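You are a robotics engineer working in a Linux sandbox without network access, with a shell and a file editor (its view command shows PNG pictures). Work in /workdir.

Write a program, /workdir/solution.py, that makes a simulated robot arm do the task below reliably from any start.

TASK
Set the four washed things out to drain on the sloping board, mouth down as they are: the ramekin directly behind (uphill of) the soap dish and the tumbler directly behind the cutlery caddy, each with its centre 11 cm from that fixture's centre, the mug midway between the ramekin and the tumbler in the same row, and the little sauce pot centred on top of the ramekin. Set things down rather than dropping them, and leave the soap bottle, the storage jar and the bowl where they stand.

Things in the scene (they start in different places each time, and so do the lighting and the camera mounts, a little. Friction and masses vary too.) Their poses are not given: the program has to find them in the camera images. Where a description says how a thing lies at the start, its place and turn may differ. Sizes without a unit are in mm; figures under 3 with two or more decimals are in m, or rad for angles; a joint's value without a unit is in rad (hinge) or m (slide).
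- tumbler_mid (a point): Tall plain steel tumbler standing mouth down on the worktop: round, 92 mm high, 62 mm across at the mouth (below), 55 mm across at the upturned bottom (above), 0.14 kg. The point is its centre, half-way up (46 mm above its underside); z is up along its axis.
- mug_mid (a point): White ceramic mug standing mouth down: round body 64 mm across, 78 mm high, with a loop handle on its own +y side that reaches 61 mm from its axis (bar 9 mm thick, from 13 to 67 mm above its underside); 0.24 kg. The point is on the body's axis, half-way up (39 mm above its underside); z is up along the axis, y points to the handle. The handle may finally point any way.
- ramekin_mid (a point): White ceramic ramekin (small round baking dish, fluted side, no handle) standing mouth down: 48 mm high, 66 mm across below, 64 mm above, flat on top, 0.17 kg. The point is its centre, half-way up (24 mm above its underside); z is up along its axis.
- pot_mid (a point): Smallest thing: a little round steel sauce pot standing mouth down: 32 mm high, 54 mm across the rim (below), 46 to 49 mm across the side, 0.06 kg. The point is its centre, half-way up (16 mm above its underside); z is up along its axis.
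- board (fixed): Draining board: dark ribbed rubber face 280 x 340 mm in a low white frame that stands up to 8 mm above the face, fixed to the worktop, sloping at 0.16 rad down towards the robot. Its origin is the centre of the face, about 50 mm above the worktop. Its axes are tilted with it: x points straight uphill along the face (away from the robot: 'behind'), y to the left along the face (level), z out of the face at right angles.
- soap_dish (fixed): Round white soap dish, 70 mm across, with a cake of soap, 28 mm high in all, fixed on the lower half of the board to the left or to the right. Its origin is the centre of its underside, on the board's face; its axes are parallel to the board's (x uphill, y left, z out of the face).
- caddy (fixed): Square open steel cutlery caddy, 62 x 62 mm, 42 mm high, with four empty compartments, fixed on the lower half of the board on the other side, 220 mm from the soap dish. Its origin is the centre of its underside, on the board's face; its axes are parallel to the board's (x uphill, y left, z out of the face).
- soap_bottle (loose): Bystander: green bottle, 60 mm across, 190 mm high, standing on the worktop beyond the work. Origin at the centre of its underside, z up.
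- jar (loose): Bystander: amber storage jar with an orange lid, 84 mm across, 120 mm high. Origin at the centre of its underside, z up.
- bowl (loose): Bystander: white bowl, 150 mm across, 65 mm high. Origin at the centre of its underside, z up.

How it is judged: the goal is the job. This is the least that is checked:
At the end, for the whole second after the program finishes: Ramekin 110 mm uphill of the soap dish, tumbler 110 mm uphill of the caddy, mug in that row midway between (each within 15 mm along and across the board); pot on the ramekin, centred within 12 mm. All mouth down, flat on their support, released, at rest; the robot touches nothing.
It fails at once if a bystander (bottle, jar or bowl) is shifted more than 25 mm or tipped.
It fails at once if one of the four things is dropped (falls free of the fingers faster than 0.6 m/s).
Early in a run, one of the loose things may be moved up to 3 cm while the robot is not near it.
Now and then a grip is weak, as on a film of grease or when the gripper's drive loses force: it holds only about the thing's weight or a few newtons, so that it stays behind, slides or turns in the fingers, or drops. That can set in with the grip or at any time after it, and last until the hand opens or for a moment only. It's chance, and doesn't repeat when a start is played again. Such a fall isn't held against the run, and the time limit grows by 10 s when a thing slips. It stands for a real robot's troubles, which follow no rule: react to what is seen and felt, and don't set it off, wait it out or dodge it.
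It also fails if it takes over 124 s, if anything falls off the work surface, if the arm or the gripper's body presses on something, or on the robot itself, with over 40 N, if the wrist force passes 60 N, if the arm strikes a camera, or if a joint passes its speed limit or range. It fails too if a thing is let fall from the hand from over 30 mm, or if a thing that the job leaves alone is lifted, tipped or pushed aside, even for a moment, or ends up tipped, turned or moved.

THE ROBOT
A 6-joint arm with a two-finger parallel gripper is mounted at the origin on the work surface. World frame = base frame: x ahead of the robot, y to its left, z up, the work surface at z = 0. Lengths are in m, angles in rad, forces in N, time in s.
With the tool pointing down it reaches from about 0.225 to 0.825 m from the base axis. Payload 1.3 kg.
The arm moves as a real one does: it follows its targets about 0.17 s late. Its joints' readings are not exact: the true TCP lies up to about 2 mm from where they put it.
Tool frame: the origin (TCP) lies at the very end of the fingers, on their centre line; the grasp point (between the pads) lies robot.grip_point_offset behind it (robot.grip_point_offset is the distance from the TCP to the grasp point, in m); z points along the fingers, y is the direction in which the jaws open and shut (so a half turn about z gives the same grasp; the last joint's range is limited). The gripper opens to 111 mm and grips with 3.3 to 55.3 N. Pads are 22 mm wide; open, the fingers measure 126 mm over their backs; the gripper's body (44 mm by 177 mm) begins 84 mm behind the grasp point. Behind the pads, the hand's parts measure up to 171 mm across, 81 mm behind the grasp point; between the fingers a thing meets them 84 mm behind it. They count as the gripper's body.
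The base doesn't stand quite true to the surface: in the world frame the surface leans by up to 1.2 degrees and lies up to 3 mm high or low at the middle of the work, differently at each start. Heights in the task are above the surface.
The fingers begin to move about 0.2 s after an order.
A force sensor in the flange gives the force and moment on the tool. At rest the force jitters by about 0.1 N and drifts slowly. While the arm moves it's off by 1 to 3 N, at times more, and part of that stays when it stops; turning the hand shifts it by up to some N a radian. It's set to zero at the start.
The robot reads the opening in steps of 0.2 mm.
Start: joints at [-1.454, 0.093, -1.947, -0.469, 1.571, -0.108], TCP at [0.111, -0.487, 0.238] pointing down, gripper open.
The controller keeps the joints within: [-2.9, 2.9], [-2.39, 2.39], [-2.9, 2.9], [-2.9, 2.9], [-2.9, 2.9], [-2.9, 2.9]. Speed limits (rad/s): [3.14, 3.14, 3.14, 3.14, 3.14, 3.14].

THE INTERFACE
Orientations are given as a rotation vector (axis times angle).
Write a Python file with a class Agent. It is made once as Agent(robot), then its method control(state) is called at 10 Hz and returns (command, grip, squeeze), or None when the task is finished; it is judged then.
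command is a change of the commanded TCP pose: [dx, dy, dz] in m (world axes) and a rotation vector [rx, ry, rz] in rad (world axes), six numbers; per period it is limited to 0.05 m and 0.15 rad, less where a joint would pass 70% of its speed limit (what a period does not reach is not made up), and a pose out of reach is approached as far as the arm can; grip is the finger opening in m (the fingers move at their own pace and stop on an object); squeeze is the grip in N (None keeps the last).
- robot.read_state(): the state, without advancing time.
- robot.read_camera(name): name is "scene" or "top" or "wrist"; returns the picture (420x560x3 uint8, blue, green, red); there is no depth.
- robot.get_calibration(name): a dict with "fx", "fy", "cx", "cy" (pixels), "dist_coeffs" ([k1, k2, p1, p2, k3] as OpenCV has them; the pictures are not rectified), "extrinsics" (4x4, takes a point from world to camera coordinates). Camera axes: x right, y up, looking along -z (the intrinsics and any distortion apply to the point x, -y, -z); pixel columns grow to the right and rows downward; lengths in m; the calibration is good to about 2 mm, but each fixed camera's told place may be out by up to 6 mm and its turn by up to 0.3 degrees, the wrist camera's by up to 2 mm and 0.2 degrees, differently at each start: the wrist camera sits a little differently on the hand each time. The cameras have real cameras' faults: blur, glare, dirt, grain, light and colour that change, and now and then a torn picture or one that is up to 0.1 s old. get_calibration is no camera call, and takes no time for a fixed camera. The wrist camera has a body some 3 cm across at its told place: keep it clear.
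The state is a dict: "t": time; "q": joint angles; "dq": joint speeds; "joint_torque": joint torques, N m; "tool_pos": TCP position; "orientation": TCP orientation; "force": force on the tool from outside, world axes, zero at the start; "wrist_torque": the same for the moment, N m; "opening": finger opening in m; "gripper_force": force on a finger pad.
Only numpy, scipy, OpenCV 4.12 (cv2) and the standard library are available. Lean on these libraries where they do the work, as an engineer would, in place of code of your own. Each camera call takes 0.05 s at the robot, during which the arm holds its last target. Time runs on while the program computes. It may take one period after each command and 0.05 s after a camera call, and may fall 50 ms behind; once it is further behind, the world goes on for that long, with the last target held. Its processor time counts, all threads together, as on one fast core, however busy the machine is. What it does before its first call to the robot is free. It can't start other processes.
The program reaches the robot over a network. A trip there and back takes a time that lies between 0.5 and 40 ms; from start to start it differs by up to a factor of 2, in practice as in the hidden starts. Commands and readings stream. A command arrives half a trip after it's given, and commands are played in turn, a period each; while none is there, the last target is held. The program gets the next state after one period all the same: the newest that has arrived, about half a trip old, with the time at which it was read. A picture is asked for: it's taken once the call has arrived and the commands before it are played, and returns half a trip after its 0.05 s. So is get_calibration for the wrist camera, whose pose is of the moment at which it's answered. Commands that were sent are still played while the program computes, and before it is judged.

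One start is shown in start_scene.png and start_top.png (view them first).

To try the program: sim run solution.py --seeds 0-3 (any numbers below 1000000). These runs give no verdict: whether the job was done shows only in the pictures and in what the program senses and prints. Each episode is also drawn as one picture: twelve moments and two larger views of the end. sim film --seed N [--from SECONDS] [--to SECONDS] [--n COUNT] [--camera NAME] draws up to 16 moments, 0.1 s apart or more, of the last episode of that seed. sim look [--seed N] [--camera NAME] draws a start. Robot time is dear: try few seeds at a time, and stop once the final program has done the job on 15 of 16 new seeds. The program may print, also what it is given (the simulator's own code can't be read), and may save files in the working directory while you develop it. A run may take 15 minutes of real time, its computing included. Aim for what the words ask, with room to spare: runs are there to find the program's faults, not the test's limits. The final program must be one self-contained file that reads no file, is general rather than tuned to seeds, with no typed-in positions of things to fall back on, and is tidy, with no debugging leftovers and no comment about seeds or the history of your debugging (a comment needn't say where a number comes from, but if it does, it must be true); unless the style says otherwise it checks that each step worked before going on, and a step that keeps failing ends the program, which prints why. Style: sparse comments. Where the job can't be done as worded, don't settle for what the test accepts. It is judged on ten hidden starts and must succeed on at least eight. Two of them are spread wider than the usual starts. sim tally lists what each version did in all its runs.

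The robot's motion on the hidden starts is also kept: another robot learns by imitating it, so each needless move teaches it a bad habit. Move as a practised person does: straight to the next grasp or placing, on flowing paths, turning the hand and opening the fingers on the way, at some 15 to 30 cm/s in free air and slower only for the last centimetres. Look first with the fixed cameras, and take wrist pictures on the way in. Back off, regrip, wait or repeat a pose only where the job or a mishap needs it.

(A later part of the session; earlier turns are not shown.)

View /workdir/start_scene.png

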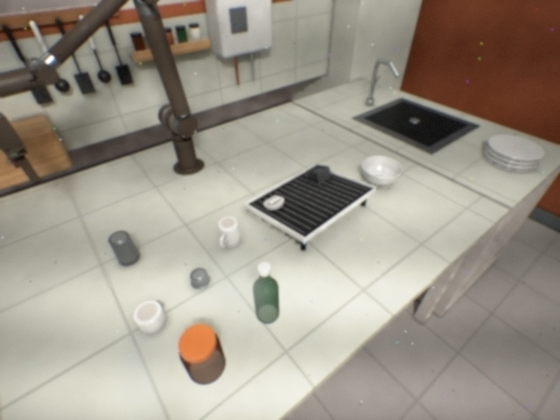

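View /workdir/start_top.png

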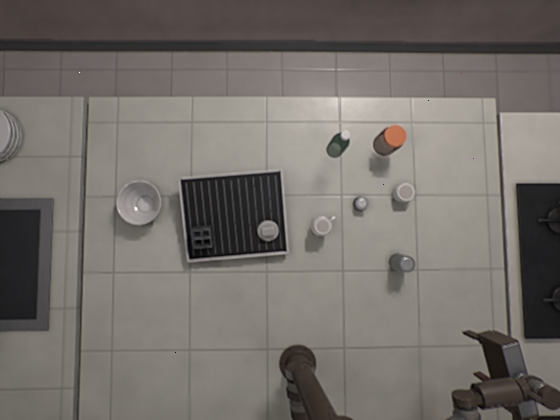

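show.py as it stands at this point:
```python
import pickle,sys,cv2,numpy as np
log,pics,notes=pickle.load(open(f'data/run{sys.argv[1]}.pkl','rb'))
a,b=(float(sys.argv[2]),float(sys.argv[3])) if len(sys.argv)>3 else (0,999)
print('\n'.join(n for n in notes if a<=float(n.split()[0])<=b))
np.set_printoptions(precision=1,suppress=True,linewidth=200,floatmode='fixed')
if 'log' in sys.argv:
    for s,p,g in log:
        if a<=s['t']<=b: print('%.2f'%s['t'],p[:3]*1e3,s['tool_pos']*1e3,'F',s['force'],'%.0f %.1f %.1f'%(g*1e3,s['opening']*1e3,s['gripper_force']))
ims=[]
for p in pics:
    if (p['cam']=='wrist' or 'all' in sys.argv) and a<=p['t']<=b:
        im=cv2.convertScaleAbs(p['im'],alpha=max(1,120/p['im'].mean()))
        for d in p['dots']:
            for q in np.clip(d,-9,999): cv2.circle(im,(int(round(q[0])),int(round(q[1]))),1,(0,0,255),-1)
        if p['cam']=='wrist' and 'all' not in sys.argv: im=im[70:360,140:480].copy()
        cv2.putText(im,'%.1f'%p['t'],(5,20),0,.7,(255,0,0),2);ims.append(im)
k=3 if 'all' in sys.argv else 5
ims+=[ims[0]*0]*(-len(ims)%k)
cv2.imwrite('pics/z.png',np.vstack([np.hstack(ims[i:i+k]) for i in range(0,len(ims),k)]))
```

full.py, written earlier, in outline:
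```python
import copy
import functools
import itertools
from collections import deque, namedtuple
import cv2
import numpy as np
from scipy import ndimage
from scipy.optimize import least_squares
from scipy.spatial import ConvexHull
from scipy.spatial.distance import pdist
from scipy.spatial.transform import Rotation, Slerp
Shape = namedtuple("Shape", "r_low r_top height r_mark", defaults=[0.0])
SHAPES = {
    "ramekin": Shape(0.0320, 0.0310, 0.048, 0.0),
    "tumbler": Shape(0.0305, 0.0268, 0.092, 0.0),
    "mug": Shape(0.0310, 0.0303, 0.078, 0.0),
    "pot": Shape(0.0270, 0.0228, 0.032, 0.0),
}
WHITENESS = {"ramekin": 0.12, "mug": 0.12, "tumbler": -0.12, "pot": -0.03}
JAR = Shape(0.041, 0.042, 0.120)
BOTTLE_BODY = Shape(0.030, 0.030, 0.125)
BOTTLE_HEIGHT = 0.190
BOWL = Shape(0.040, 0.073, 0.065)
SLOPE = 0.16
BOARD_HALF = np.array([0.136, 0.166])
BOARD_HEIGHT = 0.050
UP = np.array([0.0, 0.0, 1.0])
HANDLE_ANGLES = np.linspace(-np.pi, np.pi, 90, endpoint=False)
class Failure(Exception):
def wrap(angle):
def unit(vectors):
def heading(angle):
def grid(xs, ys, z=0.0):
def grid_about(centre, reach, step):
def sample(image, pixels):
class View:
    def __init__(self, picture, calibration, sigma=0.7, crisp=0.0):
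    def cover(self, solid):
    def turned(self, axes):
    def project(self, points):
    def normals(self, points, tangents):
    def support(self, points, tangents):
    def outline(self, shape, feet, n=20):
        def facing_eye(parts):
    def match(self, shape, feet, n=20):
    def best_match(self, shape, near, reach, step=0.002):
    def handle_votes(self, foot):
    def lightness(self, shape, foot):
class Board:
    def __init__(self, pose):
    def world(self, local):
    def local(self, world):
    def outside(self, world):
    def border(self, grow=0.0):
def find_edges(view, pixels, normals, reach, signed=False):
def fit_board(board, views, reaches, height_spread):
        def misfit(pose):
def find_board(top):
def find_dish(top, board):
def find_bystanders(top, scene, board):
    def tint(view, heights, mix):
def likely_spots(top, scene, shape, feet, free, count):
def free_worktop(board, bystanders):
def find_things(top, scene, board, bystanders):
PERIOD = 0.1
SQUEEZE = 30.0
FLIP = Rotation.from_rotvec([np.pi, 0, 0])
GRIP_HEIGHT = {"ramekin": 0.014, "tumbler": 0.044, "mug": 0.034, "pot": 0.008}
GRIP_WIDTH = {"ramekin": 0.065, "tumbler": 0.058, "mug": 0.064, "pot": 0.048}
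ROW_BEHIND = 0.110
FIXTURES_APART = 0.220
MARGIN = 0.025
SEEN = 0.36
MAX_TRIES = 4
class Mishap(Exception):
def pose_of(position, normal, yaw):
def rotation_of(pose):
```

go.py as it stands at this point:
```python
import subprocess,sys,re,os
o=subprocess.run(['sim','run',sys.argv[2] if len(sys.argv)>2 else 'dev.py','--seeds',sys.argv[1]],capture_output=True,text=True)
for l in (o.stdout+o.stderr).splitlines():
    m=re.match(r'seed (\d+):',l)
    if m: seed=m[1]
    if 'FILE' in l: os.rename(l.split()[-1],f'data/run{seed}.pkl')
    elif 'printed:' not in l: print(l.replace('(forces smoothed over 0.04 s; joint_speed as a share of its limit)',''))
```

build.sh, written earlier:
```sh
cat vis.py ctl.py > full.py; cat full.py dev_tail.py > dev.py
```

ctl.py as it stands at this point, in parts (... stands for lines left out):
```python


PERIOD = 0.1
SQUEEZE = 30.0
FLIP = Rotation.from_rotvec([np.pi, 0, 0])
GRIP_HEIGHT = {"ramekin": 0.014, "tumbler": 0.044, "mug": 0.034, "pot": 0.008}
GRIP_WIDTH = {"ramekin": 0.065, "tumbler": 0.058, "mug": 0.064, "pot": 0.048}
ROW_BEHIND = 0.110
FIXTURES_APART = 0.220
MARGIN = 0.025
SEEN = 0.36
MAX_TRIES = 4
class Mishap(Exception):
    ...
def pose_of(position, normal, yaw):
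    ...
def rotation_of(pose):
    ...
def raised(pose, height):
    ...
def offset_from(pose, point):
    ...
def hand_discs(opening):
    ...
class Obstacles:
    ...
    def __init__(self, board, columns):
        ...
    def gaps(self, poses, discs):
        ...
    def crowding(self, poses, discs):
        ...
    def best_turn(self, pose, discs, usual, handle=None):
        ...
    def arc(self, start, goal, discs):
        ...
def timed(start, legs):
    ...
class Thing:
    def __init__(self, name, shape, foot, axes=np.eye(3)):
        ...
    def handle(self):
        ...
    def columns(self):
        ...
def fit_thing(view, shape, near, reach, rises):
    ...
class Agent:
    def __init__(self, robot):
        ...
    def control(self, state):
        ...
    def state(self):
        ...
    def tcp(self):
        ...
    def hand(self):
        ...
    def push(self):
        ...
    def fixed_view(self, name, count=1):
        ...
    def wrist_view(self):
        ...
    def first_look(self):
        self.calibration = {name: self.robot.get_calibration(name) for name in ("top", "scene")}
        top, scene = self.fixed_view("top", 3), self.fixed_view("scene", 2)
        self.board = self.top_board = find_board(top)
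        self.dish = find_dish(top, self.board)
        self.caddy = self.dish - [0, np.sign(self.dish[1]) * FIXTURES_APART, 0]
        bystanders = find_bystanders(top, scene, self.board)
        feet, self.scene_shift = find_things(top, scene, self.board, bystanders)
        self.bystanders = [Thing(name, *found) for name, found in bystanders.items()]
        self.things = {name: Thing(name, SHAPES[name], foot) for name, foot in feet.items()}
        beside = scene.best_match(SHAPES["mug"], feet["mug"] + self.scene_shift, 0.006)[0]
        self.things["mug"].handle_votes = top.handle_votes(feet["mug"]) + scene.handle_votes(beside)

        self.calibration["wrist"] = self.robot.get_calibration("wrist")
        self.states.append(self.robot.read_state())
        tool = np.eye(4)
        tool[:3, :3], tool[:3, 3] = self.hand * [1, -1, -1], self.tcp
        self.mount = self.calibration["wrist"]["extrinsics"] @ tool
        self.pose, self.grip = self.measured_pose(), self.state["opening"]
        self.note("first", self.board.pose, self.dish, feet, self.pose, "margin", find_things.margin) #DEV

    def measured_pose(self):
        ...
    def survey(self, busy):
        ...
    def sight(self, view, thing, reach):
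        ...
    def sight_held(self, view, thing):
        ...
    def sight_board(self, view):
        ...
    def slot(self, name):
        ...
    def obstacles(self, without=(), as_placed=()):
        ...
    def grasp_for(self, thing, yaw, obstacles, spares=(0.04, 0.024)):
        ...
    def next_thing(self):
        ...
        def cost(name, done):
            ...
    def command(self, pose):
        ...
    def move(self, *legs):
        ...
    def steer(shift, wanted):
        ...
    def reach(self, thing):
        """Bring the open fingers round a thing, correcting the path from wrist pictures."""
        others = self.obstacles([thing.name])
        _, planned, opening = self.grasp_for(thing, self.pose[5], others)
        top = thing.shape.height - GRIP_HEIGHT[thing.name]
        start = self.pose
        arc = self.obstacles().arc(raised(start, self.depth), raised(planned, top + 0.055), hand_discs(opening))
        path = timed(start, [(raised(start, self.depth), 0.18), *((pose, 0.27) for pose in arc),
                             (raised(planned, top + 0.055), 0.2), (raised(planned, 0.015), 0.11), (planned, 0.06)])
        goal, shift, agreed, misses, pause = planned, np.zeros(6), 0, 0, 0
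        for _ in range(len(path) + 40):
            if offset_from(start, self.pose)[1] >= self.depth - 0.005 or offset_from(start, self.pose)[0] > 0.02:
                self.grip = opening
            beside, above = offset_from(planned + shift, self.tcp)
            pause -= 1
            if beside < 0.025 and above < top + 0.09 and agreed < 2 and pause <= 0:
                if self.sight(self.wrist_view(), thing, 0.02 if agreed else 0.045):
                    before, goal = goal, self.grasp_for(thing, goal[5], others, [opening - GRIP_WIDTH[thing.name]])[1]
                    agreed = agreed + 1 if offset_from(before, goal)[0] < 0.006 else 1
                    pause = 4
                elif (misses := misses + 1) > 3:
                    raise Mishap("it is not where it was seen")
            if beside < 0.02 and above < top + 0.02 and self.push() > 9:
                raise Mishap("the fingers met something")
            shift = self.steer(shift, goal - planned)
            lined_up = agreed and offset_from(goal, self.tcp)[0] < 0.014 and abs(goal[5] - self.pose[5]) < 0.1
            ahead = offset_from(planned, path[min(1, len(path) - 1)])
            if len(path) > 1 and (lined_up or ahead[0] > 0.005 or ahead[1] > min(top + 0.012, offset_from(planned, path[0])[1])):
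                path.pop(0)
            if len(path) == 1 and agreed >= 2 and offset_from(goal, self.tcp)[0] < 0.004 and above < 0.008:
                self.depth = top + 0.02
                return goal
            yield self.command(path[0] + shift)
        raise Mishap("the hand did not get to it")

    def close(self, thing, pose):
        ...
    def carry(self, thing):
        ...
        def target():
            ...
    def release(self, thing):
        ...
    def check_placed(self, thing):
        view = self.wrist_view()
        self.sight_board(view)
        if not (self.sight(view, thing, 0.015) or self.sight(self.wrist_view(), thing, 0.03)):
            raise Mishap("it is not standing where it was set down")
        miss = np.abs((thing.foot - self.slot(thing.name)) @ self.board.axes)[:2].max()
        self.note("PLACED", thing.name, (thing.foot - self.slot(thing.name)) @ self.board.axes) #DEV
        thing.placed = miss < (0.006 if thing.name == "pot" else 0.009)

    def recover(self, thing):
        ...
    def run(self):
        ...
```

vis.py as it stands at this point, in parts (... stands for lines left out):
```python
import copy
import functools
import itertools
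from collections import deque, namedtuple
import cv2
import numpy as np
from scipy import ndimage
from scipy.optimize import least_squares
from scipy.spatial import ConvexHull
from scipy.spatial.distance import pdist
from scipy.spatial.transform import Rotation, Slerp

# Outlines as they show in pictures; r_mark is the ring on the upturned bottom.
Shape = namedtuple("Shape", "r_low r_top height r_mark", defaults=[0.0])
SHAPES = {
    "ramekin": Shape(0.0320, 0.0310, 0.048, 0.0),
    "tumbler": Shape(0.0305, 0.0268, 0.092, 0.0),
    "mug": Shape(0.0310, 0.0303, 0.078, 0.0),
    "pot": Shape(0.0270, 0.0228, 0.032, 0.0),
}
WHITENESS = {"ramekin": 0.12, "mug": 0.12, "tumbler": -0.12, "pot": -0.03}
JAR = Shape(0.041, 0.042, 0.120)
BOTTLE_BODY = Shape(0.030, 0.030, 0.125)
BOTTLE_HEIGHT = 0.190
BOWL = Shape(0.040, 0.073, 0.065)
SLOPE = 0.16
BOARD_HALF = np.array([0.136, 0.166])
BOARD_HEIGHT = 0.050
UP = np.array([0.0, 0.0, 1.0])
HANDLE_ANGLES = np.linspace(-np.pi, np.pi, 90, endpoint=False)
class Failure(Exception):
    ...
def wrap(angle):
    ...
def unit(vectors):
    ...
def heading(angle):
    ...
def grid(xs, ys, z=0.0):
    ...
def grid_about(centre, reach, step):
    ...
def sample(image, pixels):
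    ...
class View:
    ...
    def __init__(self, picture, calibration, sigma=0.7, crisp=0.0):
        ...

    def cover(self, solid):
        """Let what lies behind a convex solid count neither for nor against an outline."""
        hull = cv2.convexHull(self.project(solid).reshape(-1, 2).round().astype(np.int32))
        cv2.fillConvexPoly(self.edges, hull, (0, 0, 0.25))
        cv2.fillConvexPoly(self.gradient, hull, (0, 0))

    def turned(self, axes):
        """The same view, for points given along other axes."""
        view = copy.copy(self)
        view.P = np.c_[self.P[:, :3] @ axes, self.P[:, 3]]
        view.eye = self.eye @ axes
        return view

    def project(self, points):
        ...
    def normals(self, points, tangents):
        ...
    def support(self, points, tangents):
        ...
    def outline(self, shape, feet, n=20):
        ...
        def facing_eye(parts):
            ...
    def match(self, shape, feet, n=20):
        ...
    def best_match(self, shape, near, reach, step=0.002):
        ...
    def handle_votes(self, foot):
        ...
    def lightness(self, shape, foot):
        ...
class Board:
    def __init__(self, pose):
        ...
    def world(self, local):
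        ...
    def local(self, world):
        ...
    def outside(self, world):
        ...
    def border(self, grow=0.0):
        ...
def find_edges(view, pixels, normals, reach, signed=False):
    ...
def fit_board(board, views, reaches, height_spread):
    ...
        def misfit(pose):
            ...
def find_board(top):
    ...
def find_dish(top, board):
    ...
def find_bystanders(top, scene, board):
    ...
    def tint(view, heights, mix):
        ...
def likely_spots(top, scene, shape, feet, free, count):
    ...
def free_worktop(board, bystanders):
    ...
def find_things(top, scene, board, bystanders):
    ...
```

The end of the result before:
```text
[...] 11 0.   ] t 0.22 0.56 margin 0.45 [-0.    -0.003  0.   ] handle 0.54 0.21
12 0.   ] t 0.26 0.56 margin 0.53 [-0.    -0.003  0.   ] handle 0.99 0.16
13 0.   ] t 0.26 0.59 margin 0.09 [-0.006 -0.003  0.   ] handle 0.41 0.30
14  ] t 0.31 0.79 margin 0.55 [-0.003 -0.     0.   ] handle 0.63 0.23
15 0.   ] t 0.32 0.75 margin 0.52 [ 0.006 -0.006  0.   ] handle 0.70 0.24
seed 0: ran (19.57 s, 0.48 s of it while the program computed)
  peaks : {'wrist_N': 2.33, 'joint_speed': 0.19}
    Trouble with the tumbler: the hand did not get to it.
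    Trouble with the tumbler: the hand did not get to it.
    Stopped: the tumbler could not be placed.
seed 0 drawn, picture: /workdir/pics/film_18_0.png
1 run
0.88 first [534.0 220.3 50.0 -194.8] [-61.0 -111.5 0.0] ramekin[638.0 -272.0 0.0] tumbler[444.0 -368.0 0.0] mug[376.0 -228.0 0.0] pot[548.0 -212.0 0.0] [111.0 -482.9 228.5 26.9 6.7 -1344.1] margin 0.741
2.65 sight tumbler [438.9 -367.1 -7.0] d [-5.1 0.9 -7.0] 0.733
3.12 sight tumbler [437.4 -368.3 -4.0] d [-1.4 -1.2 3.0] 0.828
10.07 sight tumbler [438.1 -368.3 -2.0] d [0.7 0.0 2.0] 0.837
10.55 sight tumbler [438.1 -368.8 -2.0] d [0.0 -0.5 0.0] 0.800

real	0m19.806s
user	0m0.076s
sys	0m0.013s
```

```bash
cd /workdir; python3 show.py 0 0 5 log; python3 - <<'E'
import pickle,numpy as np
np.set_printoptions(precision=4,suppress=True,linewidth=200)
log,pics,notes=pickle.load(open('data/run0.pkl','rb'))
for s,p,g in log[:6]+log[45:47]: print(s['t'],s['q'],s['dq'])
from scipy.spatial.transform import Rotation as R
from full import rotation_of,FLIP
for s,p,g in log[50:52]: print(s['tool_pos']-p[:3],(R.from_rotvec(s['orientation'])*FLIP*rotation_of(p).inv()).as_rotvec())
E
```

```text
0.88 first [534.0 220.3 50.0 -194.8] [-61.0 -111.5 0.0] ramekin[638.0 -272.0 0.0] tumbler[444.0 -368.0 0.0] mug[376.0 -228.0 0.0] pot[548.0 -212.0 0.0] [111.0 -482.9 228.5 26.9 6.7 -1344.1] margin 0.741
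2.65 sight tumbler [438.9 -367.1 -7.0] d [-5.1 0.9 -7.0] 0.733
3.12 sight tumbler [437.4 -368.3 -4.0] d [-1.4 -1.2 3.0] 0.828
0.00 [ 114.1 -481.9  227.7] [ 110.9 -483.0  228.5] F [0.0 0.0 0.0] 98 111.1 0.0
0.97 [ 122.6 -478.9  225.6] [ 110.9 -482.3  227.5] F [ 0.0  0.4 -1.7] 98 111.1 0.0
1.07 [ 139.0 -473.3  221.6] [ 111.1 -482.9  228.1] F [-0.4  0.2 -1.1] 98 111.1 0.0
1.18 [ 161.2 -465.6  216.2] [ 113.0 -484.5  230.2] F [-0.9 -0.3 -1.0] 98 104.6 0.0
1.27 [ 185.6 -457.2  210.2] [ 125.5 -482.3  231.2] F [-1.0  0.0 -0.1] 98 98.8 0.0
1.38 [ 210.5 -448.6  204.1] [ 142.6 -476.4  228.3] F [-1.5  0.6 -2.3] 98 98.1 0.0
1.48 [ 235.4 -440.0  198.0] [ 164.5 -469.0  226.0] F [-1.9  0.6 -1.2] 98 98.1 0.0
1.57 [ 260.2 -431.4  192.0] [ 188.5 -461.1  221.9] F [-1.7  0.6 -0.7] 98 97.9 0.0
1.68 [ 285.1 -422.8  185.9] [ 213.1 -452.6  216.0] F [-2.2 -0.1 -0.9] 98 97.9 0.0
1.77 [ 310.0 -414.3  179.8] [ 237.9 -444.2  210.1] F [-2.1  1.1 -1.0] 98 97.9 0.0
1.88 [ 334.8 -405.7  173.7] [ 262.6 -435.5  203.8] F [-1.9  0.2 -1.0] 98 97.9 0.0
1.98 [ 359.7 -397.1  167.6] [ 286.5 -425.2  195.5] F [-2.1 -0.4 -0.8] 98 97.9 0.0
2.08 [ 384.4 -388.6  161.5] [ 310.4 -415.0  187.3] F [-2.9  0.3 -1.3] 98 97.9 0.0
2.17 [ 407.9 -380.5  155.1] [ 335.3 -406.7  181.6] F [-3.8  0.3 -1.1] 98 97.9 0.0
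2.27 [ 426.9 -373.9  147.9] [ 360.0 -398.2  175.5] F [-3.3  0.9 -0.7] 98 97.9 0.0
2.38 [ 438.5 -369.9  139.2] [ 384.3 -389.8  169.4] F [-4.4 -0.0 -1.0] 98 97.9 0.0
2.48 [ 443.0 -368.4  129.1] [ 407.5 -380.8  162.8] F [-3.8 -0.2 -1.6] 98 97.9 0.0
2.58 [ 440.3 -367.4  113.4] [ 429.1 -370.3  155.3] F [-1.0  2.3 -0.4] 98 97.9 0.0
2.75 [ 439.3 -367.2  100.9] [ 441.7 -369.0  141.5] F [-3.0  1.6 -1.5] 98 97.9 0.0
2.85 [ 439.0 -367.1   89.5] [ 444.6 -373.4  136.8] F [-3.3 -1.2 -0.1] 98 97.9 0.0
2.95 [ 438.9 -367.1   78.4] [ 443.7 -374.0  125.1] F [-3.4  0.2 -0.4] 98 97.9 0.0
3.05 [ 437.9 -367.9   69.7] [ 443.4 -373.2  113.0] F [-2.6 -0.4 -1.0] 98 97.9 0.0
3.23 [ 437.6 -368.2   60.5] [ 442.4 -372.0   94.8] F [-3.7 -0.5 -0.5] 98 97.9 0.0
3.33 [ 437.5 -368.3   52.5] [ 442.4 -371.9   88.3] F [-3.1 -0.4 -0.7] 98 97.9 0.0
3.42 [ 437.4 -368.3   46.4] [ 440.8 -371.7   79.0] F [-3.8 -0.2 -1.1] 98 97.9 0.0
3.52 [ 437.4 -368.3   42.5] [ 439.5 -372.1   70.0] F [-3.1  0.4 -1.5] 98 97.9 0.0
3.62 [ 437.4 -368.3   40.6] [ 438.7 -372.4   62.3] F [-3.6 -0.6 -1.8] 98 97.9 0.0
3.73 [ 437.4 -368.3   40.0] [ 438.2 -372.6   56.6] F [-4.1 -0.1 -1.4] 98 97.9 0.0
3.83 [ 437.4 -368.3   40.0] [ 438.0 -372.7   53.0] F [-3.5 -0.3 -1.0] 98 97.9 0.0
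3.92 [ 437.4 -368.3   40.0] [ 437.9 -372.8   51.2] F [-4.0  0.3 -1.1] 98 97.9 0.0
4.03 [ 437.4 -368.3   40.0] [ 437.9 -372.9   50.5] F [-4.0  0.6 -0.8] 98 97.9 0.0
4.12 [ 437.4 -368.3   40.0] [ 437.9 -372.9   50.3] F [-3.9  0.5 -0.6] 98 97.9 0.0
4.22 [ 437.4 -368.3   40.0] [ 437.9 -372.9   50.2] F [-3.6  0.5 -0.7] 98 97.9 0.0
4.33 [ 437.4 -368.3   40.0] [ 437.9 -372.9   50.2] F [-3.8  0.5 -1.3] 98 97.9 0.0
4.42 [ 437.4 -368.3   40.0] [ 437.9 -372.9   50.1] F [-3.7  0.6 -1.0] 98 97.9 0.0
4.53 [ 437.4 -368.3   40.0] [ 437.8 -372.8   50.1] F [-3.7  0.8 -0.9] 98 97.9 0.0
4.62 [ 437.4 -368.3   40.0] [ 437.8 -372.8   50.1] F [-4.0  0.3 -1.0] 98 97.9 0.0
4.72 [ 437.4 -368.3   40.0] [ 437.8 -372.8   50.0] F [-3.5  0.5 -1.1] 98 97.9 0.0
4.83 [ 437.4 -368.3   40.0] [ 437.8 -372.8   50.0] F [-4.0  0.5 -1.1] 98 97.9 0.0
4.92 [ 437.4 -368.3   40.0] [ 437.8 -372.8   50.0] F [-3.9  0.3 -1.1] 98 97.9 0.0
0.0 [-1.4523  0.1039 -1.9538 -0.4595  1.5678 -0.1076] [ 0.0057 -0.0396  0.0495 -0.0622 -0.0114 -0.0001]
0.975 [-1.4518  0.1047 -1.9548 -0.4583  1.5672 -0.1076] [-0.001  -0.0093  0.0141 -0.0147  0.0014 -0.0003]
1.075 [-1.4511  0.1045 -1.9545 -0.4605  1.5661 -0.1074] [ 0.0211  0.0174 -0.0184 -0.0231 -0.0418  0.0378]
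1.175 [-1.448   0.1031 -1.9542 -0.4692  1.567  -0.1038] [ 0.0735 -0.0374 -0.0008 -0.107  -0.0822  0.0655]
1.275 [-1.4241  0.1002 -1.9594 -0.4815  1.5704 -0.0968] [ 0.3095 -0.0174 -0.1027 -0.134   0.0559  0.0891]
1.375 [-1.3877  0.1001 -1.9711 -0.4969  1.5698 -0.0858] [ 0.43   -0.002  -0.1301 -0.1696 -0.0139  0.1266]
5.525 [-0.7984  0.573  -1.9858 -1.0157  1.5695  0.0677] [ 0.0005  0.0008 -0.0009 -0.0006 -0.0008  0.0004]
5.625 [-0.7984  0.573  -1.9858 -1.0157  1.5695  0.0677] [ 0.0005 -0.0005  0.0003 -0.0003  0.0003 -0.0003]
[ 0.0004 -0.0045  0.01  ] [-0.0207 -0.0184 -0.002 ]
[ 0.0004 -0.0045  0.01  ] [-0.0207 -0.0184 -0.002 ]
```

```bash
cd /workdir; python3 - <<'E'
s=open('ctl.py').read()
s=s.replace("self.pose, self.grip = self.measured_pose(), self","self.pose, self.grip = START_POSE, self")
s=s.replace("GRIP_HEIGHT = {","START_POSE = np.array([0.111, -0.487, 0.238, 0.0, 0.0, -1.346])\nGRIP_HEIGHT = {",1)
s=s.replace("for _ in range(len(path) + 40):","for spare_steps in range(len(path) + 45, 0, -1):\n            if spare_steps == 25:\n                self.pose = self.measured_pose()  # the controller does not make up for steps it cut short")
open('ctl.py','w').write(s)
E
sh build.sh; python3 go.py 0; python3 show.py 0
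```

View /workdir/pics/z.png

```text
seed 0: ran (42.2 s, 0.51 s of it while the program computed)
  peaks : {'wrist_N': 18.52, 'joint_speed': 0.24}
    Stopped: the pot could not be placed.
seed 0 drawn, picture: /workdir/pics/film_19_0.png
1 run
0.84 first [534.0 220.3 50.0 -194.8] [-61.0 -111.5 0.0] ramekin[638.0 -272.0 0.0] tumbler[444.0 -368.0 0.0] mug[376.0 -228.0 0.0] pot[548.0 -212.0 0.0] [111.0 -487.0 238.0 0.0 0.0 -1346.0] margin 0.741
2.62 sight tumbler [438.2 -368.1 -7.0] d [-5.8 -0.1 -7.0] 0.670
3.09 sight tumbler [437.5 -368.6 -5.0] d [-0.7 -0.5 2.0] 0.852
4.37 closed 0.058 29.976 [0.0 -0.9 0.6] -0.866
4.44 sight tumbler [435.7 -367.7 -10.0] d [-1.3 1.3 -5.0] 0.588
4.44 held0 [-2.6 -0.1 -49.6]
5.12 held tumbler [-2.9 -0.3 -51.6] 0.578
8.30 held tumbler [-3.1 -1.7 -53.6] 0.547
8.30 board [530.2 220.4 50.4 -199.1] [-3.8 0.1 0.4 -4.3] 0.479
8.68 held tumbler [-5.0 1.0 -56.6] 0.589
8.68 board [530.6 222.1 50.2 -201.2] [0.4 1.7 -0.2 -2.1] 0.354
9.68 contact [1.7 -9.5] 10.530 peak 0.095 -0.946
10.17 board [529.7 222.2 50.6 -201.0] [-0.9 0.1 0.3 0.1] 0.292
10.17 sight tumbler [603.5 319.1 52.0] d [0.7 0.5 3.0] 0.573
10.17 PLACED tumbler [3.5 1.1 -7.0]
13.22 sight mug [373.0 -230.1 -6.0] d [-3.0 -2.1 -6.0] 0.758
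13.22 handle -1.955 1.104
13.71 sight mug [372.8 -228.8 -9.0] d [-0.2 1.3 -3.0] 0.613
13.71 handle -1.955 1.289
14.99 closed 0.063 29.998 [0.2 -0.4 0.4] -1.746
15.07 sight mug [374.9 -223.4 -11.0] d [1.9 5.4 -2.0] 0.351
15.07 held0 [-0.4 -0.0 -34.4]
15.76 held mug [-2.0 0.8 -35.4] 0.301
18.34 held mug [0.4 -1.1 -32.4] 0.499
18.34 board [528.2 219.7 51.9 -201.8] [-1.6 -2.5 1.3 -0.7] 0.583
18.82 held mug [-0.1 -1.1 -34.4] 0.467
18.82 board [527.8 219.9 52.5 -204.0] [-0.4 0.2 0.6 -2.3] 0.542
19.52 contact [0.8 -6.7] 5.466 peak 0.102 0.734
20.00 board [527.8 220.1 53.5 -205.3] [0.0 0.2 1.1 -1.2] 0.448
20.00 sight mug [577.6 210.0 56.9] d [1.1 2.3 3.0] 0.531
20.00 handle 0.500 1.507
20.00 PLACED mug [1.7 1.8 -4.7]
22.75 sight ramekin [635.5 -272.9 3.0] d [-2.5 -0.9 3.0] 0.712
23.23 sight ramekin [634.7 -273.4 -1.0] d [-0.8 -0.4 -4.0] 0.768
24.40 closed 0.064 29.979 [0.3 -1.0 0.7] -0.066
24.48 sight ramekin [632.9 -274.7 -4.0] d [-1.8 -0.4 -3.0] 0.565
24.48 held0 [-2.1 -0.5 -17.7]
25.15 held ramekin [-1.5 -0.3 -16.7] 0.562
27.02 held ramekin [-1.0 0.3 -17.7] 0.520
27.02 board [528.9 217.5 52.6 -200.9] [1.1 -2.6 -0.9 4.4] 0.417
27.50 held ramekin [-0.9 0.5 -18.7] 0.537
27.50 board [528.7 217.9 52.6 -204.8] [-0.1 0.4 0.0 -3.9] 0.281
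28.10 contact [0.9 -3.1] 4.305 peak 0.105 0.414
28.57 board [528.9 217.5 52.6 -204.3] [0.2 -0.3 -0.1 0.5] 0.260
28.57 sight ramekin [556.6 98.5 59.9] d [2.2 0.4 2.0] 0.658
28.57 PLACED ramekin [2.8 0.5 -1.0]
30.63 sight pot [542.1 -214.4 2.0] d [-5.9 -2.4 2.0] 0.744
31.12 sight pot [541.2 -214.7 1.0] d [-0.9 -0.3 -1.0] 0.799
32.10 closed 0.047 29.951 [0.5 -0.6 0.6] 0.414
32.18 sight pot [541.6 -216.2 0.0] d [0.1 -0.9 -1.0] 0.632
32.18 held0 [-0.5 -0.8 -9.6]
32.87 held pot [-2.5 -0.7 -12.6] 0.561
34.55 held pot [-1.4 -0.8 -10.6] 0.489
34.55 board [529.4 219.3 53.3 -208.3] [0.6 1.8 0.7 -4.0] 0.490
35.03 held pot [-1.4 -0.8 -10.6] 0.527
35.03 board [528.8 219.2 53.2 -206.4] [-0.6 -0.2 -0.1 1.9] 0.375
35.53 contact [2.2 -0.5] 4.908 peak 0.151 0.574
36.02 board [528.8 219.4 53.8 -207.6] [0.0 0.2 0.6 -1.2] 0.333
36.02 sight pot [559.2 110.8 107.6] d [5.6 11.7 -2.0] 0.565
36.02 PLACED pot [7.6 12.6 -3.2]
36.17 sight pot [556.7 112.9 117.3] d [-1.3 1.6 10.0] 0.639
36.65 sight pot [555.2 114.3 128.1] d [0.0 1.1 11.0] 0.726
38.43 closed 0.042 29.397 [0.5 -0.3 0.6] 0.814
38.51 sight pot [552.9 124.7 137.6] d [-3.4 10.0 10.0] 0.510
38.51 held0 [6.6 8.1 1.5]
39.18 held pot [5.6 10.6 1.5] 0.394
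39.36 held pot [6.6 8.6 1.5] 0.392
39.36 board [529.4 221.2 52.6 -204.6] [0.6 1.8 -1.2 3.0] 0.552
40.06 contact [6.7 28.8] 12.779 peak 0.187 0.574
40.53 board [528.9 217.8 53.0 -202.9] [-0.6 -3.3 0.4 1.7] 0.479
40.53 sight pot [556.7 113.8 134.2] d [2.5 13.2 -4.0] 0.504
40.53 PLACED pot [8.9 15.1 24.5]
```

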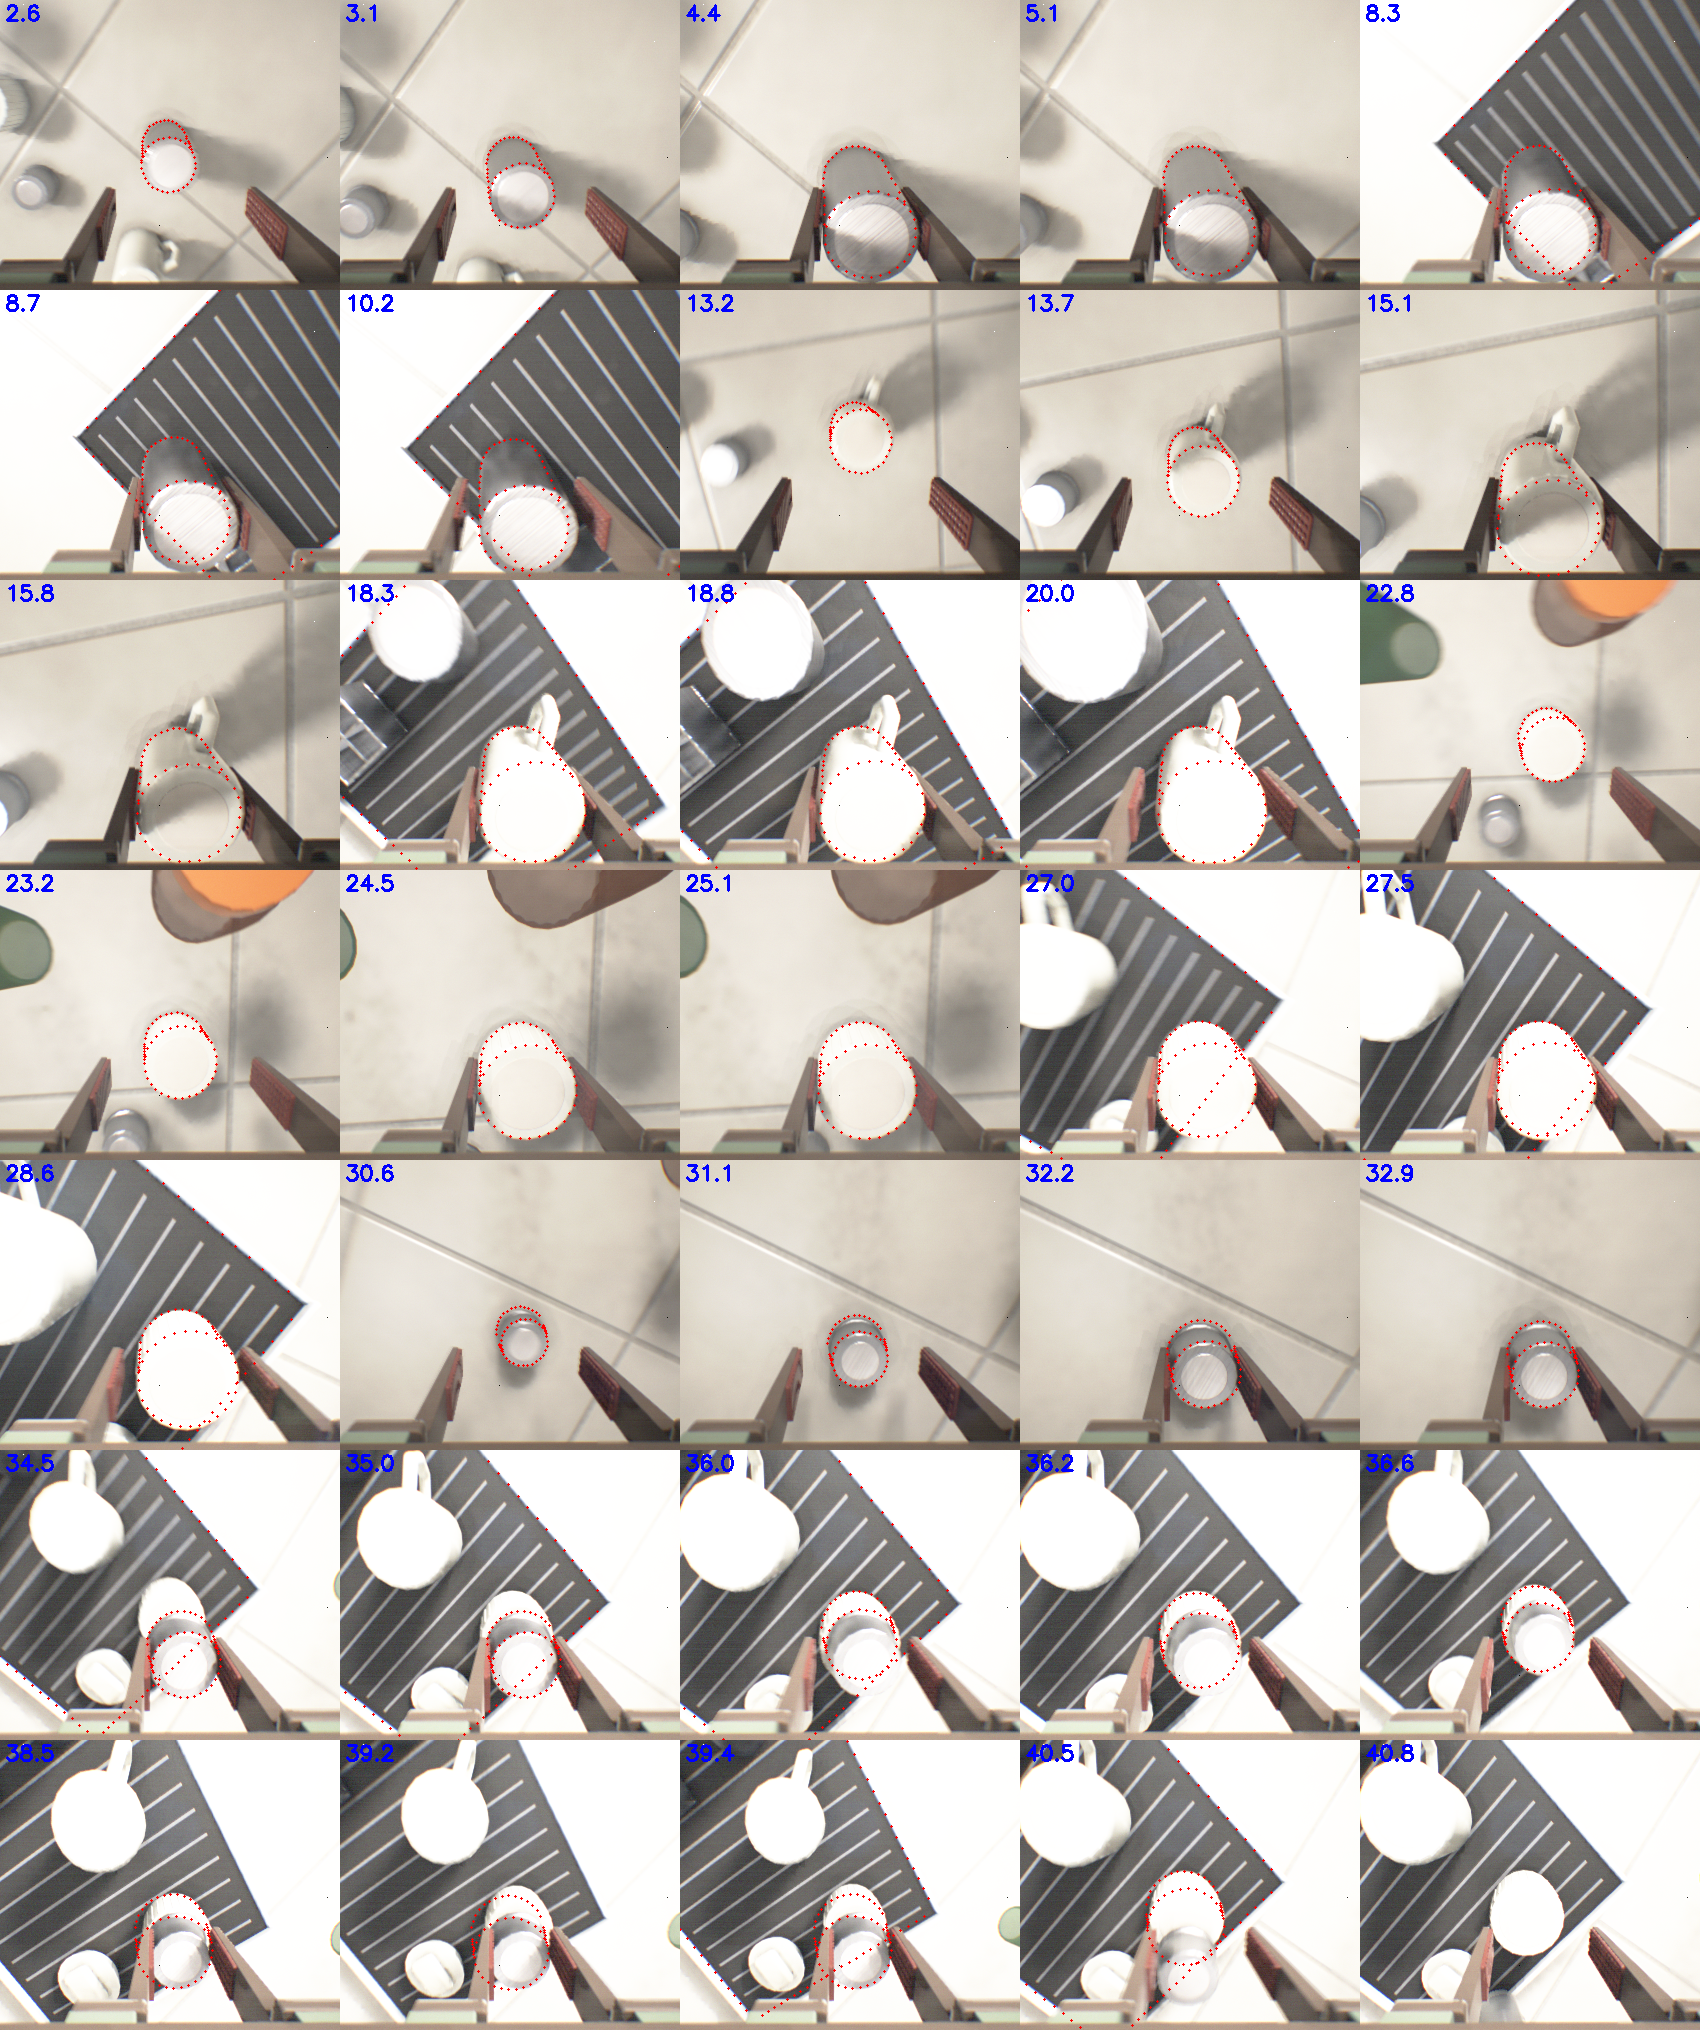

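```bash
cd /workdir; python3 - <<'E'
s=open('vis.py').read()
s=s.replace('''    def turned(''','''    def discount(self, solid):
        """Remove the edges that the silhouette of a known convex solid accounts for."""
        hull = cv2.convexHull(self.project(solid).reshape(-1, 2).round().astype(np.int32))
        cv2.polylines(self.edges, [hull], True, (0, 0, 0.25), 9)

    def turned(''')
s=s.replace("0.092, 0.0)","0.092, 0.0215)").replace("0.032, 0.0)","0.032, 0.0155)")
open('vis.py','w').write(s)
s=open('ctl.py').read()
s=s.replace("thing.placed = miss <","thing.placed = True or miss <")
open('ctl.py','w').write(s)
E
sh build.sh; python3 go.py 1-4; for i in 1 2 3 4; do python3 show.py $i | grep -v board; done
```

```text
seed 1: ran (41.78 s, 0.87 s of it while the program computed)
  peaks : {'wrist_N': 21.61, 'joint_speed': 0.31}
    Done.
seed 2: ran (37.36 s, 0.71 s of it while the program computed)
  peaks : {'wrist_N': 21.14, 'joint_speed': 0.27}
    Done.
seed 3: ran (38.8 s, 0.56 s of it while the program computed)
  peaks : {'wrist_N': 24.62, 'joint_speed': 0.49}
    Done.
seed 4: ran (38.81 s, 0.47 s of it while the program computed)
  peaks : {'wrist_N': 20.08, 'joint_speed': 0.29}
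    Done.
seed 1 drawn, picture: /workdir/pics/film_23_1.png
seed 2 drawn, picture: /workdir/pics/film_23_2.png
seed 3 drawn, picture: /workdir/pics/film_23_3.png
seed 4 drawn, picture: /workdir/pics/film_23_4.png
4 run
1.28 first [440.4 280.0 50.0 176.9] [-58.0 -109.5 0.0] ramekin[514.0 -262.0 0.0] tumbler[368.0 -222.0 0.0] mug[346.0 -406.0 0.0] pot[604.0 -226.0 0.0] [111.0 -487.0 238.0 0.0 0.0 -1346.0] margin 0.506
3.17 sight tumbler [371.0 -230.5 0.0] d [3.0 -8.5 0.0] 0.644
3.64 sight tumbler [372.3 -228.9 3.0] d [1.3 1.6 3.0] 0.731
4.83 closed 0.057 29.982 [0.6 -0.4 0.6] -0.546
4.91 sight tumbler [370.0 -224.9 -2.0] d [-2.3 4.0 -5.0] 0.559
4.91 held0 [-4.7 2.2 -49.6]
5.58 held tumbler [-5.4 2.1 -50.6] 0.545
8.37 held tumbler [-3.9 1.1 -52.6] 0.468
8.85 held tumbler [-3.1 1.4 -50.6] 0.543
9.65 contact [2.5 -5.4] 7.974 peak 0.101 -0.546
10.12 sight tumbler [483.2 391.3 55.6] d [1.7 -0.6 2.0] 0.628
10.12 PLACED tumbler [4.1 0.8 -4.3]
10.12 survey moved ramekin [-3.0 -27.0 0.0] 0.331 0.618
14.09 sight mug [345.8 -415.0 -2.0] d [-0.2 -9.0 -2.0] 0.643
14.09 handle 0.279 1.637
14.57 sight mug [345.3 -414.5 -2.0] d [-0.5 0.5 0.0] 0.641
14.57 handle 0.279 2.551
15.75 closed 0.063 30.000 [0.5 -0.7 0.7] 0.094
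15.83 sight mug [344.4 -414.3 -7.0] d [-1.0 0.9 -5.0] 0.464
15.83 handle 0.279 2.966
15.83 held0 [-1.3 1.0 -39.7]
16.51 held mug [-1.3 1.0 -39.7] 0.461
19.69 held mug [-0.2 -1.2 -41.7] 0.564
20.18 held mug [-0.1 -1.0 -40.7] 0.563
21.18 contact [2.5 -11.3] 14.557 peak 0.102 -0.786
21.66 sight mug [503.7 286.7 50.6] d [2.0 2.2 2.0] 0.655
21.66 handle -0.598 2.346
21.66 PLACED mug [5.0 0.5 -9.5]
24.72 sight ramekin [505.7 -290.3 -4.0] d [-5.3 -1.3 -4.0] 0.752
25.20 sight ramekin [508.8 -288.5 1.0] d [3.1 1.8 5.0] 0.784
26.28 closed 0.065 29.998 [0.6 -0.5 0.7] 0.094
26.37 sight ramekin [508.8 -286.0 1.0] d [0.0 3.0 0.0] 0.538
26.37 held0 [-0.3 3.0 -14.7]
27.05 held ramekin [-0.7 2.6 -15.7] 0.552
29.23 held ramekin [-1.2 2.8 -16.7] 0.514
29.72 held ramekin [-1.7 2.1 -17.7] 0.537
30.32 contact [1.5 -2.6] 11.060 peak 0.101 0.814
30.80 sight ramekin [517.1 169.6 61.3] d [1.9 0.3 5.0] 0.700
30.80 PLACED ramekin [3.4 0.1 2.4]
33.26 sight pot [611.1 -229.6 -5.0] d [7.1 -3.6 -5.0] 0.684
33.74 sight pot [611.5 -229.0 -4.0] d [0.4 0.6 1.0] 0.726
34.73 closed 0.047 29.956 [0.6 -1.3 0.9] -0.066
34.81 sight pot [612.7 -228.9 0.0] d [1.3 1.4 4.0] 0.546
34.81 held0 [0.4 1.5 -4.9]
35.49 held pot [-0.1 0.7 -6.9] 0.487
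37.48 held pot [-3.2 1.9 -16.9] 0.436
37.96 held pot [-2.7 1.6 -15.9] 0.500
38.66 contact [1.7 -4.6] 5.499 peak 0.140 0.494
39.14 sight pot [520.7 180.3 104.3] d [10.4 9.7 1.0] 0.418
39.14 PLACED pot [12.2 9.9 -4.2]
1.08 first [522.2 87.5 50.0 -162.7] [-59.5 -110.5 0.0] ramekin[578.0 -416.0 0.0] tumbler[568.0 -224.0 0.0] mug[440.0 -206.0 0.0] pot[470.0 -318.0 0.0] [111.0 -487.0 238.0 0.0 0.0 -1346.0] margin 0.499
3.56 sight tumbler [558.0 -223.9 -7.0] d [-10.0 0.1 -7.0] 0.715
4.04 sight tumbler [558.0 -223.4 -8.0] d [0.0 0.5 -1.0] 0.747
5.22 closed 0.058 29.965 [0.4 -0.9 0.6] -0.226
5.31 sight tumbler [556.5 -223.7 -7.0] d [-1.3 0.5 1.0] 0.522
5.31 held0 [-2.0 0.2 -43.6]
5.99 held tumbler [-0.6 1.0 -44.6] 0.515
8.07 held tumbler [-4.0 -0.3 -46.6] 0.495
8.56 held tumbler [-3.1 1.0 -47.6] 0.530
9.06 contact [3.8 -1.1] 7.078 peak 0.098 -0.866
9.54 sight tumbler [588.2 187.2 55.8] d [0.7 -0.6 2.0] 0.667
9.54 PLACED tumbler [4.0 -3.4 0.6]
9.54 survey moved mug [6.0 33.0 0.0] 0.094 0.444
12.00 sight mug [445.9 -184.7 -1.0] d [-0.1 -11.7 -1.0] 0.635
12.00 handle 1.326 1.233
12.48 sight mug [444.5 -184.6 -5.0] d [-1.4 0.2 -4.0] 0.609
12.48 handle 1.326 1.161
13.57 closed 0.063 29.997 [-0.1 -1.1 0.5] -1.666
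13.65 sight mug [443.9 -178.9 -6.0] d [-0.6 5.7 -1.0] 0.483
13.65 handle 1.326 1.013
13.65 held0 [-6.8 -1.2 -35.5]
14.33 held mug [-6.3 -0.7 -41.5] 0.462
15.92 held mug [-7.8 0.3 -43.5] 0.624
16.80 held mug [-9.3 0.3 -57.5] 0.686
18.30 NO CONTACT
18.30 contact [0.7 -17.5] 0.863 peak 0.147 -0.946
18.78 sight mug [569.3 76.0 40.3] d [0.1 -0.9 3.0] 0.744
18.78 handle 1.709 0.932
18.78 PLACED mug [0.9 -0.9 -13.4]
21.54 sight ramekin [573.8 -416.9 -5.0] d [-4.2 -0.9 -5.0] 0.796
22.02 sight ramekin [571.4 -418.1 -9.0] d [-2.4 -1.3 -4.0] 0.826
23.11 closed 0.064 29.968 [0.2 -0.9 0.7] -0.466
23.19 sight ramekin [570.4 -418.5 -11.0] d [-0.7 0.2 -2.0] 0.608
23.19 held0 [-1.3 -0.1 -16.6]
23.88 held ramekin [-1.9 0.5 -18.6] 0.627
25.76 held ramekin [0.2 -0.1 -16.6] 0.605
26.24 held ramekin [0.8 0.1 -15.6] 0.663
26.74 contact [1.1 -0.4] 5.617 peak 0.099 0.574
27.23 sight ramekin [548.5 -33.0 54.3] d [1.5 0.5 0.0] 0.822
27.23 PLACED ramekin [2.1 -0.7 -0.9]
29.28 sight pot [464.4 -318.1 -2.0] d [-5.6 -0.1 -2.0] 0.722
29.77 sight pot [461.9 -320.8 -6.0] d [-2.5 -2.8 -4.0] 0.732
30.75 closed 0.047 29.951 [0.6 -0.4 0.6] 0.414
30.83 sight pot [461.8 -321.6 -8.0] d [-0.4 -0.2 -2.0] 0.616
30.83 held0 [-0.8 -0.1 -10.6]
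31.52 held pot [-0.8 -0.1 -10.6] 0.591
33.10 held pot [-0.8 -0.1 -10.6] 0.595
33.58 held pot [-1.3 0.8 -11.6] 0.638
34.18 contact [1.7 -2.5] 4.354 peak 0.146 0.494
34.67 sight pot [545.3 -33.0 104.1] d [3.1 -0.5 2.0] 0.653
34.67 PLACED pot [4.9 -0.6 -0.4]
1.01 first [532.8 97.1 50.0 34.9] [-60.0 -109.0 0.0] ramekin[394.0 -252.0 0.0] tumbler[674.0 -242.0 0.0] mug[600.0 -298.0 0.0] pot[456.0 -130.0 0.0] [111.0 -487.0 238.0 0.0 0.0 -1346.0] margin 0.750
3.80 sight tumbler [671.0 -234.9 -3.0] d [-3.0 7.1 -3.0] 0.728
4.28 sight tumbler [670.7 -234.1 -5.0] d [-0.3 0.8 -2.0] 0.789
7.57 closed 0.058 29.929 [0.5 -0.2 0.7] 1.374
7.66 sight tumbler [668.8 -239.4 -6.0] d [-2.5 -5.2 -1.0] 0.466
7.66 held0 [-5.4 1.4 -45.7]
8.44 held tumbler [-3.1 0.8 -45.7] 0.443
10.63 held tumbler [-3.3 -0.4 -46.7] 0.541
11.12 held tumbler [-3.4 -0.1 -47.7] 0.538
11.72 contact [0.7 -3.2] 10.038 peak 0.101 0.654
12.20 sight tumbler [576.7 214.5 56.6] d [-1.2 0.6 5.0] 0.599
12.20 PLACED tumbler [-0.3 -0.3 1.7]
12.20 survey moved ramekin [-21.0 6.0 0.0] 0.333 0.716
15.18 sight mug [598.2 -296.2 -12.0] d [-1.8 1.8 -12.0] 0.728
15.18 handle -1.815 1.205
15.66 sight mug [596.7 -299.6 -15.0] d [-1.5 -3.4 -3.0] 0.747
15.66 handle -1.815 1.114
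16.75 closed 0.064 29.921 [0.5 -0.5 0.6] 0.974
16.83 sight mug [598.4 -299.6 -11.0] d [1.2 0.5 4.0] 0.566
16.83 handle 1.536 1.137
16.83 held0 [1.2 -0.7 -30.6]
17.62 held mug [2.6 -0.4 -31.6] 0.521
19.81 held mug [-0.1 0.7 -43.6] 0.614
20.19 held mug [-0.6 0.7 -43.6] 0.620
21.19 contact [1.6 -11.6] 8.764 peak 0.086 -0.866
21.68 sight mug [588.5 93.5 44.2] d [1.5 -1.2 6.0] 0.710
21.68 handle -0.195 1.037
21.68 PLACED mug [2.1 -1.9 -7.0]
24.16 sight ramekin [376.1 -249.4 -7.0] d [3.1 -3.4 -7.0] 0.771
24.64 sight ramekin [371.7 -252.3 -11.0] d [-4.4 -3.0 -4.0] 0.728
25.73 closed 0.064 29.998 [0.8 -0.1 0.6] -0.066
25.82 sight ramekin [371.8 -252.7 -10.0] d [0.1 -0.4 1.0] 0.624
25.82 held0 [-0.7 -0.4 -13.6]
26.50 held ramekin [-0.6 -0.2 -14.6] 0.583
28.08 held ramekin [1.5 0.2 -12.6] 0.591
28.57 held ramekin [1.5 0.2 -12.6] 0.639
28.98 contact [1.8 3.1] 10.776 peak 0.096 0.654
29.46 sight ramekin [586.2 -12.2 54.9] d [-1.0 1.0 0.0] 0.756
29.46 PLACED ramekin [1.2 2.3 2.4]
31.13 sight pot [450.4 -128.5 -4.0] d [-5.6 1.5 -4.0] 0.728
31.62 sight pot [450.0 -129.4 -5.0] d [-0.4 -0.9 -1.0] 0.631
32.71 closed 0.047 29.927 [0.5 -0.4 0.6] 1.534
32.79 sight pot [449.3 -128.4 -3.0] d [-1.3 1.1 2.0] 0.527
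32.79 held0 [1.4 1.3 -6.6]
33.48 held pot [0.4 0.7 -9.6] 0.476
34.67 held pot [-0.7 0.9 -11.6] 0.581
35.15 held pot [-1.2 0.2 -12.6] 0.622
35.65 contact [3.6 0.3] 6.368 peak 0.138 0.974
36.14 sight pot [579.6 -11.5 101.5] d [-2.8 1.5 1.0] 0.744
36.14 PLACED pot [0.9 0.9 1.7]
0.93 first [507.4 150.4 50.0 -171.0] [-59.5 -109.5 0.0] ramekin[588.0 -266.0 0.0] tumbler[380.0 -292.0 0.0] mug[674.0 -106.0 0.0] pot[328.0 -404.0 0.0] [111.0 -487.0 238.0 0.0 0.0 -1346.0] margin 0.807
2.73 sight tumbler [383.4 -292.1 2.0] d [3.4 -0.1 2.0] 0.725
3.23 sight tumbler [383.6 -290.8 1.0] d [0.2 1.4 -1.0] 0.778
4.42 closed 0.058 29.969 [0.5 -0.3 0.5] -1.186
4.52 sight tumbler [384.3 -289.7 3.0] d [0.3 0.9 2.0] 0.484
4.52 held0 [-1.2 0.7 -42.5]
5.21 held tumbler [0.8 1.2 -44.5] 0.479
7.80 held tumbler [-1.9 1.0 -47.5] 0.577
8.30 held tumbler [-1.9 1.0 -47.5] 0.604
9.10 contact [2.4 -4.7] 13.938 peak 0.097 -0.946
9.59 sight tumbler [585.6 253.2 56.5] d [0.9 0.6 4.0] 0.658
9.59 PLACED tumbler [3.9 0.8 -1.5]
9.59 survey moved ramekin [-3.0 18.0 0.0] 0.517 0.686
11.98 sight mug [681.1 -99.4 -7.0] d [7.1 6.6 -7.0] 0.656
11.98 handle 1.396 1.250
12.47 sight mug [678.3 -103.5 -11.0] d [-2.9 -4.1 -4.0] 0.584
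12.47 handle 1.396 1.240
13.87 closed 0.063 29.953 [0.4 -0.7 0.6] -1.266
13.97 sight mug [679.2 -103.1 -9.0] d [0.7 0.4 2.0] 0.491
13.97 handle 1.396 1.109
13.97 held0 [-0.9 0.8 -32.6]
14.76 held mug [0.3 1.2 -30.6] 0.475
17.15 held mug [2.7 -0.5 -31.6] 0.633
17.75 held mug [1.6 -0.7 -32.6] 0.616
18.45 contact [0.8 -5.8] 6.733 peak 0.127 0.814
18.94 sight mug [564.0 146.0 51.8] d [1.2 0.6 1.0] 0.687
18.94 handle 3.039 1.071
18.94 PLACED mug [1.7 0.7 -5.5]
21.43 sight ramekin [586.5 -252.1 -2.0] d [1.5 -4.1 -2.0] 0.800
21.93 sight ramekin [584.5 -253.1 -2.0] d [-2.0 -1.0 0.0] 0.818
23.02 closed 0.065 29.993 [0.5 -0.4 0.7] 0.334
23.12 sight ramekin [584.7 -253.9 -4.0] d [0.0 -0.2 -2.0] 0.648
23.12 held0 [-0.4 -0.2 -16.7]
23.81 held ramekin [-1.4 -0.2 -18.7] 0.657
25.40 held ramekin [-0.5 -0.4 -23.7] 0.637
25.80 held ramekin [-0.5 -0.4 -23.7] 0.612
26.70 contact [0.9 -9.3] 4.509 peak 0.094 0.494
27.19 sight ramekin [546.4 35.6 58.7] d [2.4 3.6 11.0] 0.731
27.19 PLACED ramekin [3.4 2.2 0.6]
29.88 sight pot [333.5 -403.9 2.0] d [5.5 0.1 2.0] 0.843
30.38 sight pot [332.9 -404.1 3.0] d [-0.7 -0.2 1.0] 0.878
31.47 closed 0.047 29.952 [0.5 -0.5 0.6] 0.414
31.57 sight pot [333.1 -404.7 3.0] d [0.0 0.0 0.0] 0.690
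31.57 held0 [-0.3 0.0 -8.6]
32.26 held pot [0.8 -0.2 -6.6] 0.664
34.55 held pot [-1.2 0.3 -8.6] 0.613
35.04 held pot [-1.3 0.2 -9.6] 0.663
35.64 contact [3.1 -1.0] 6.653 peak 0.149 0.414
36.14 sight pot [536.0 40.0 106.6] d [-6.3 1.8 3.0] 0.686
36.14 PLACED pot [-3.2 2.6 1.3]
```

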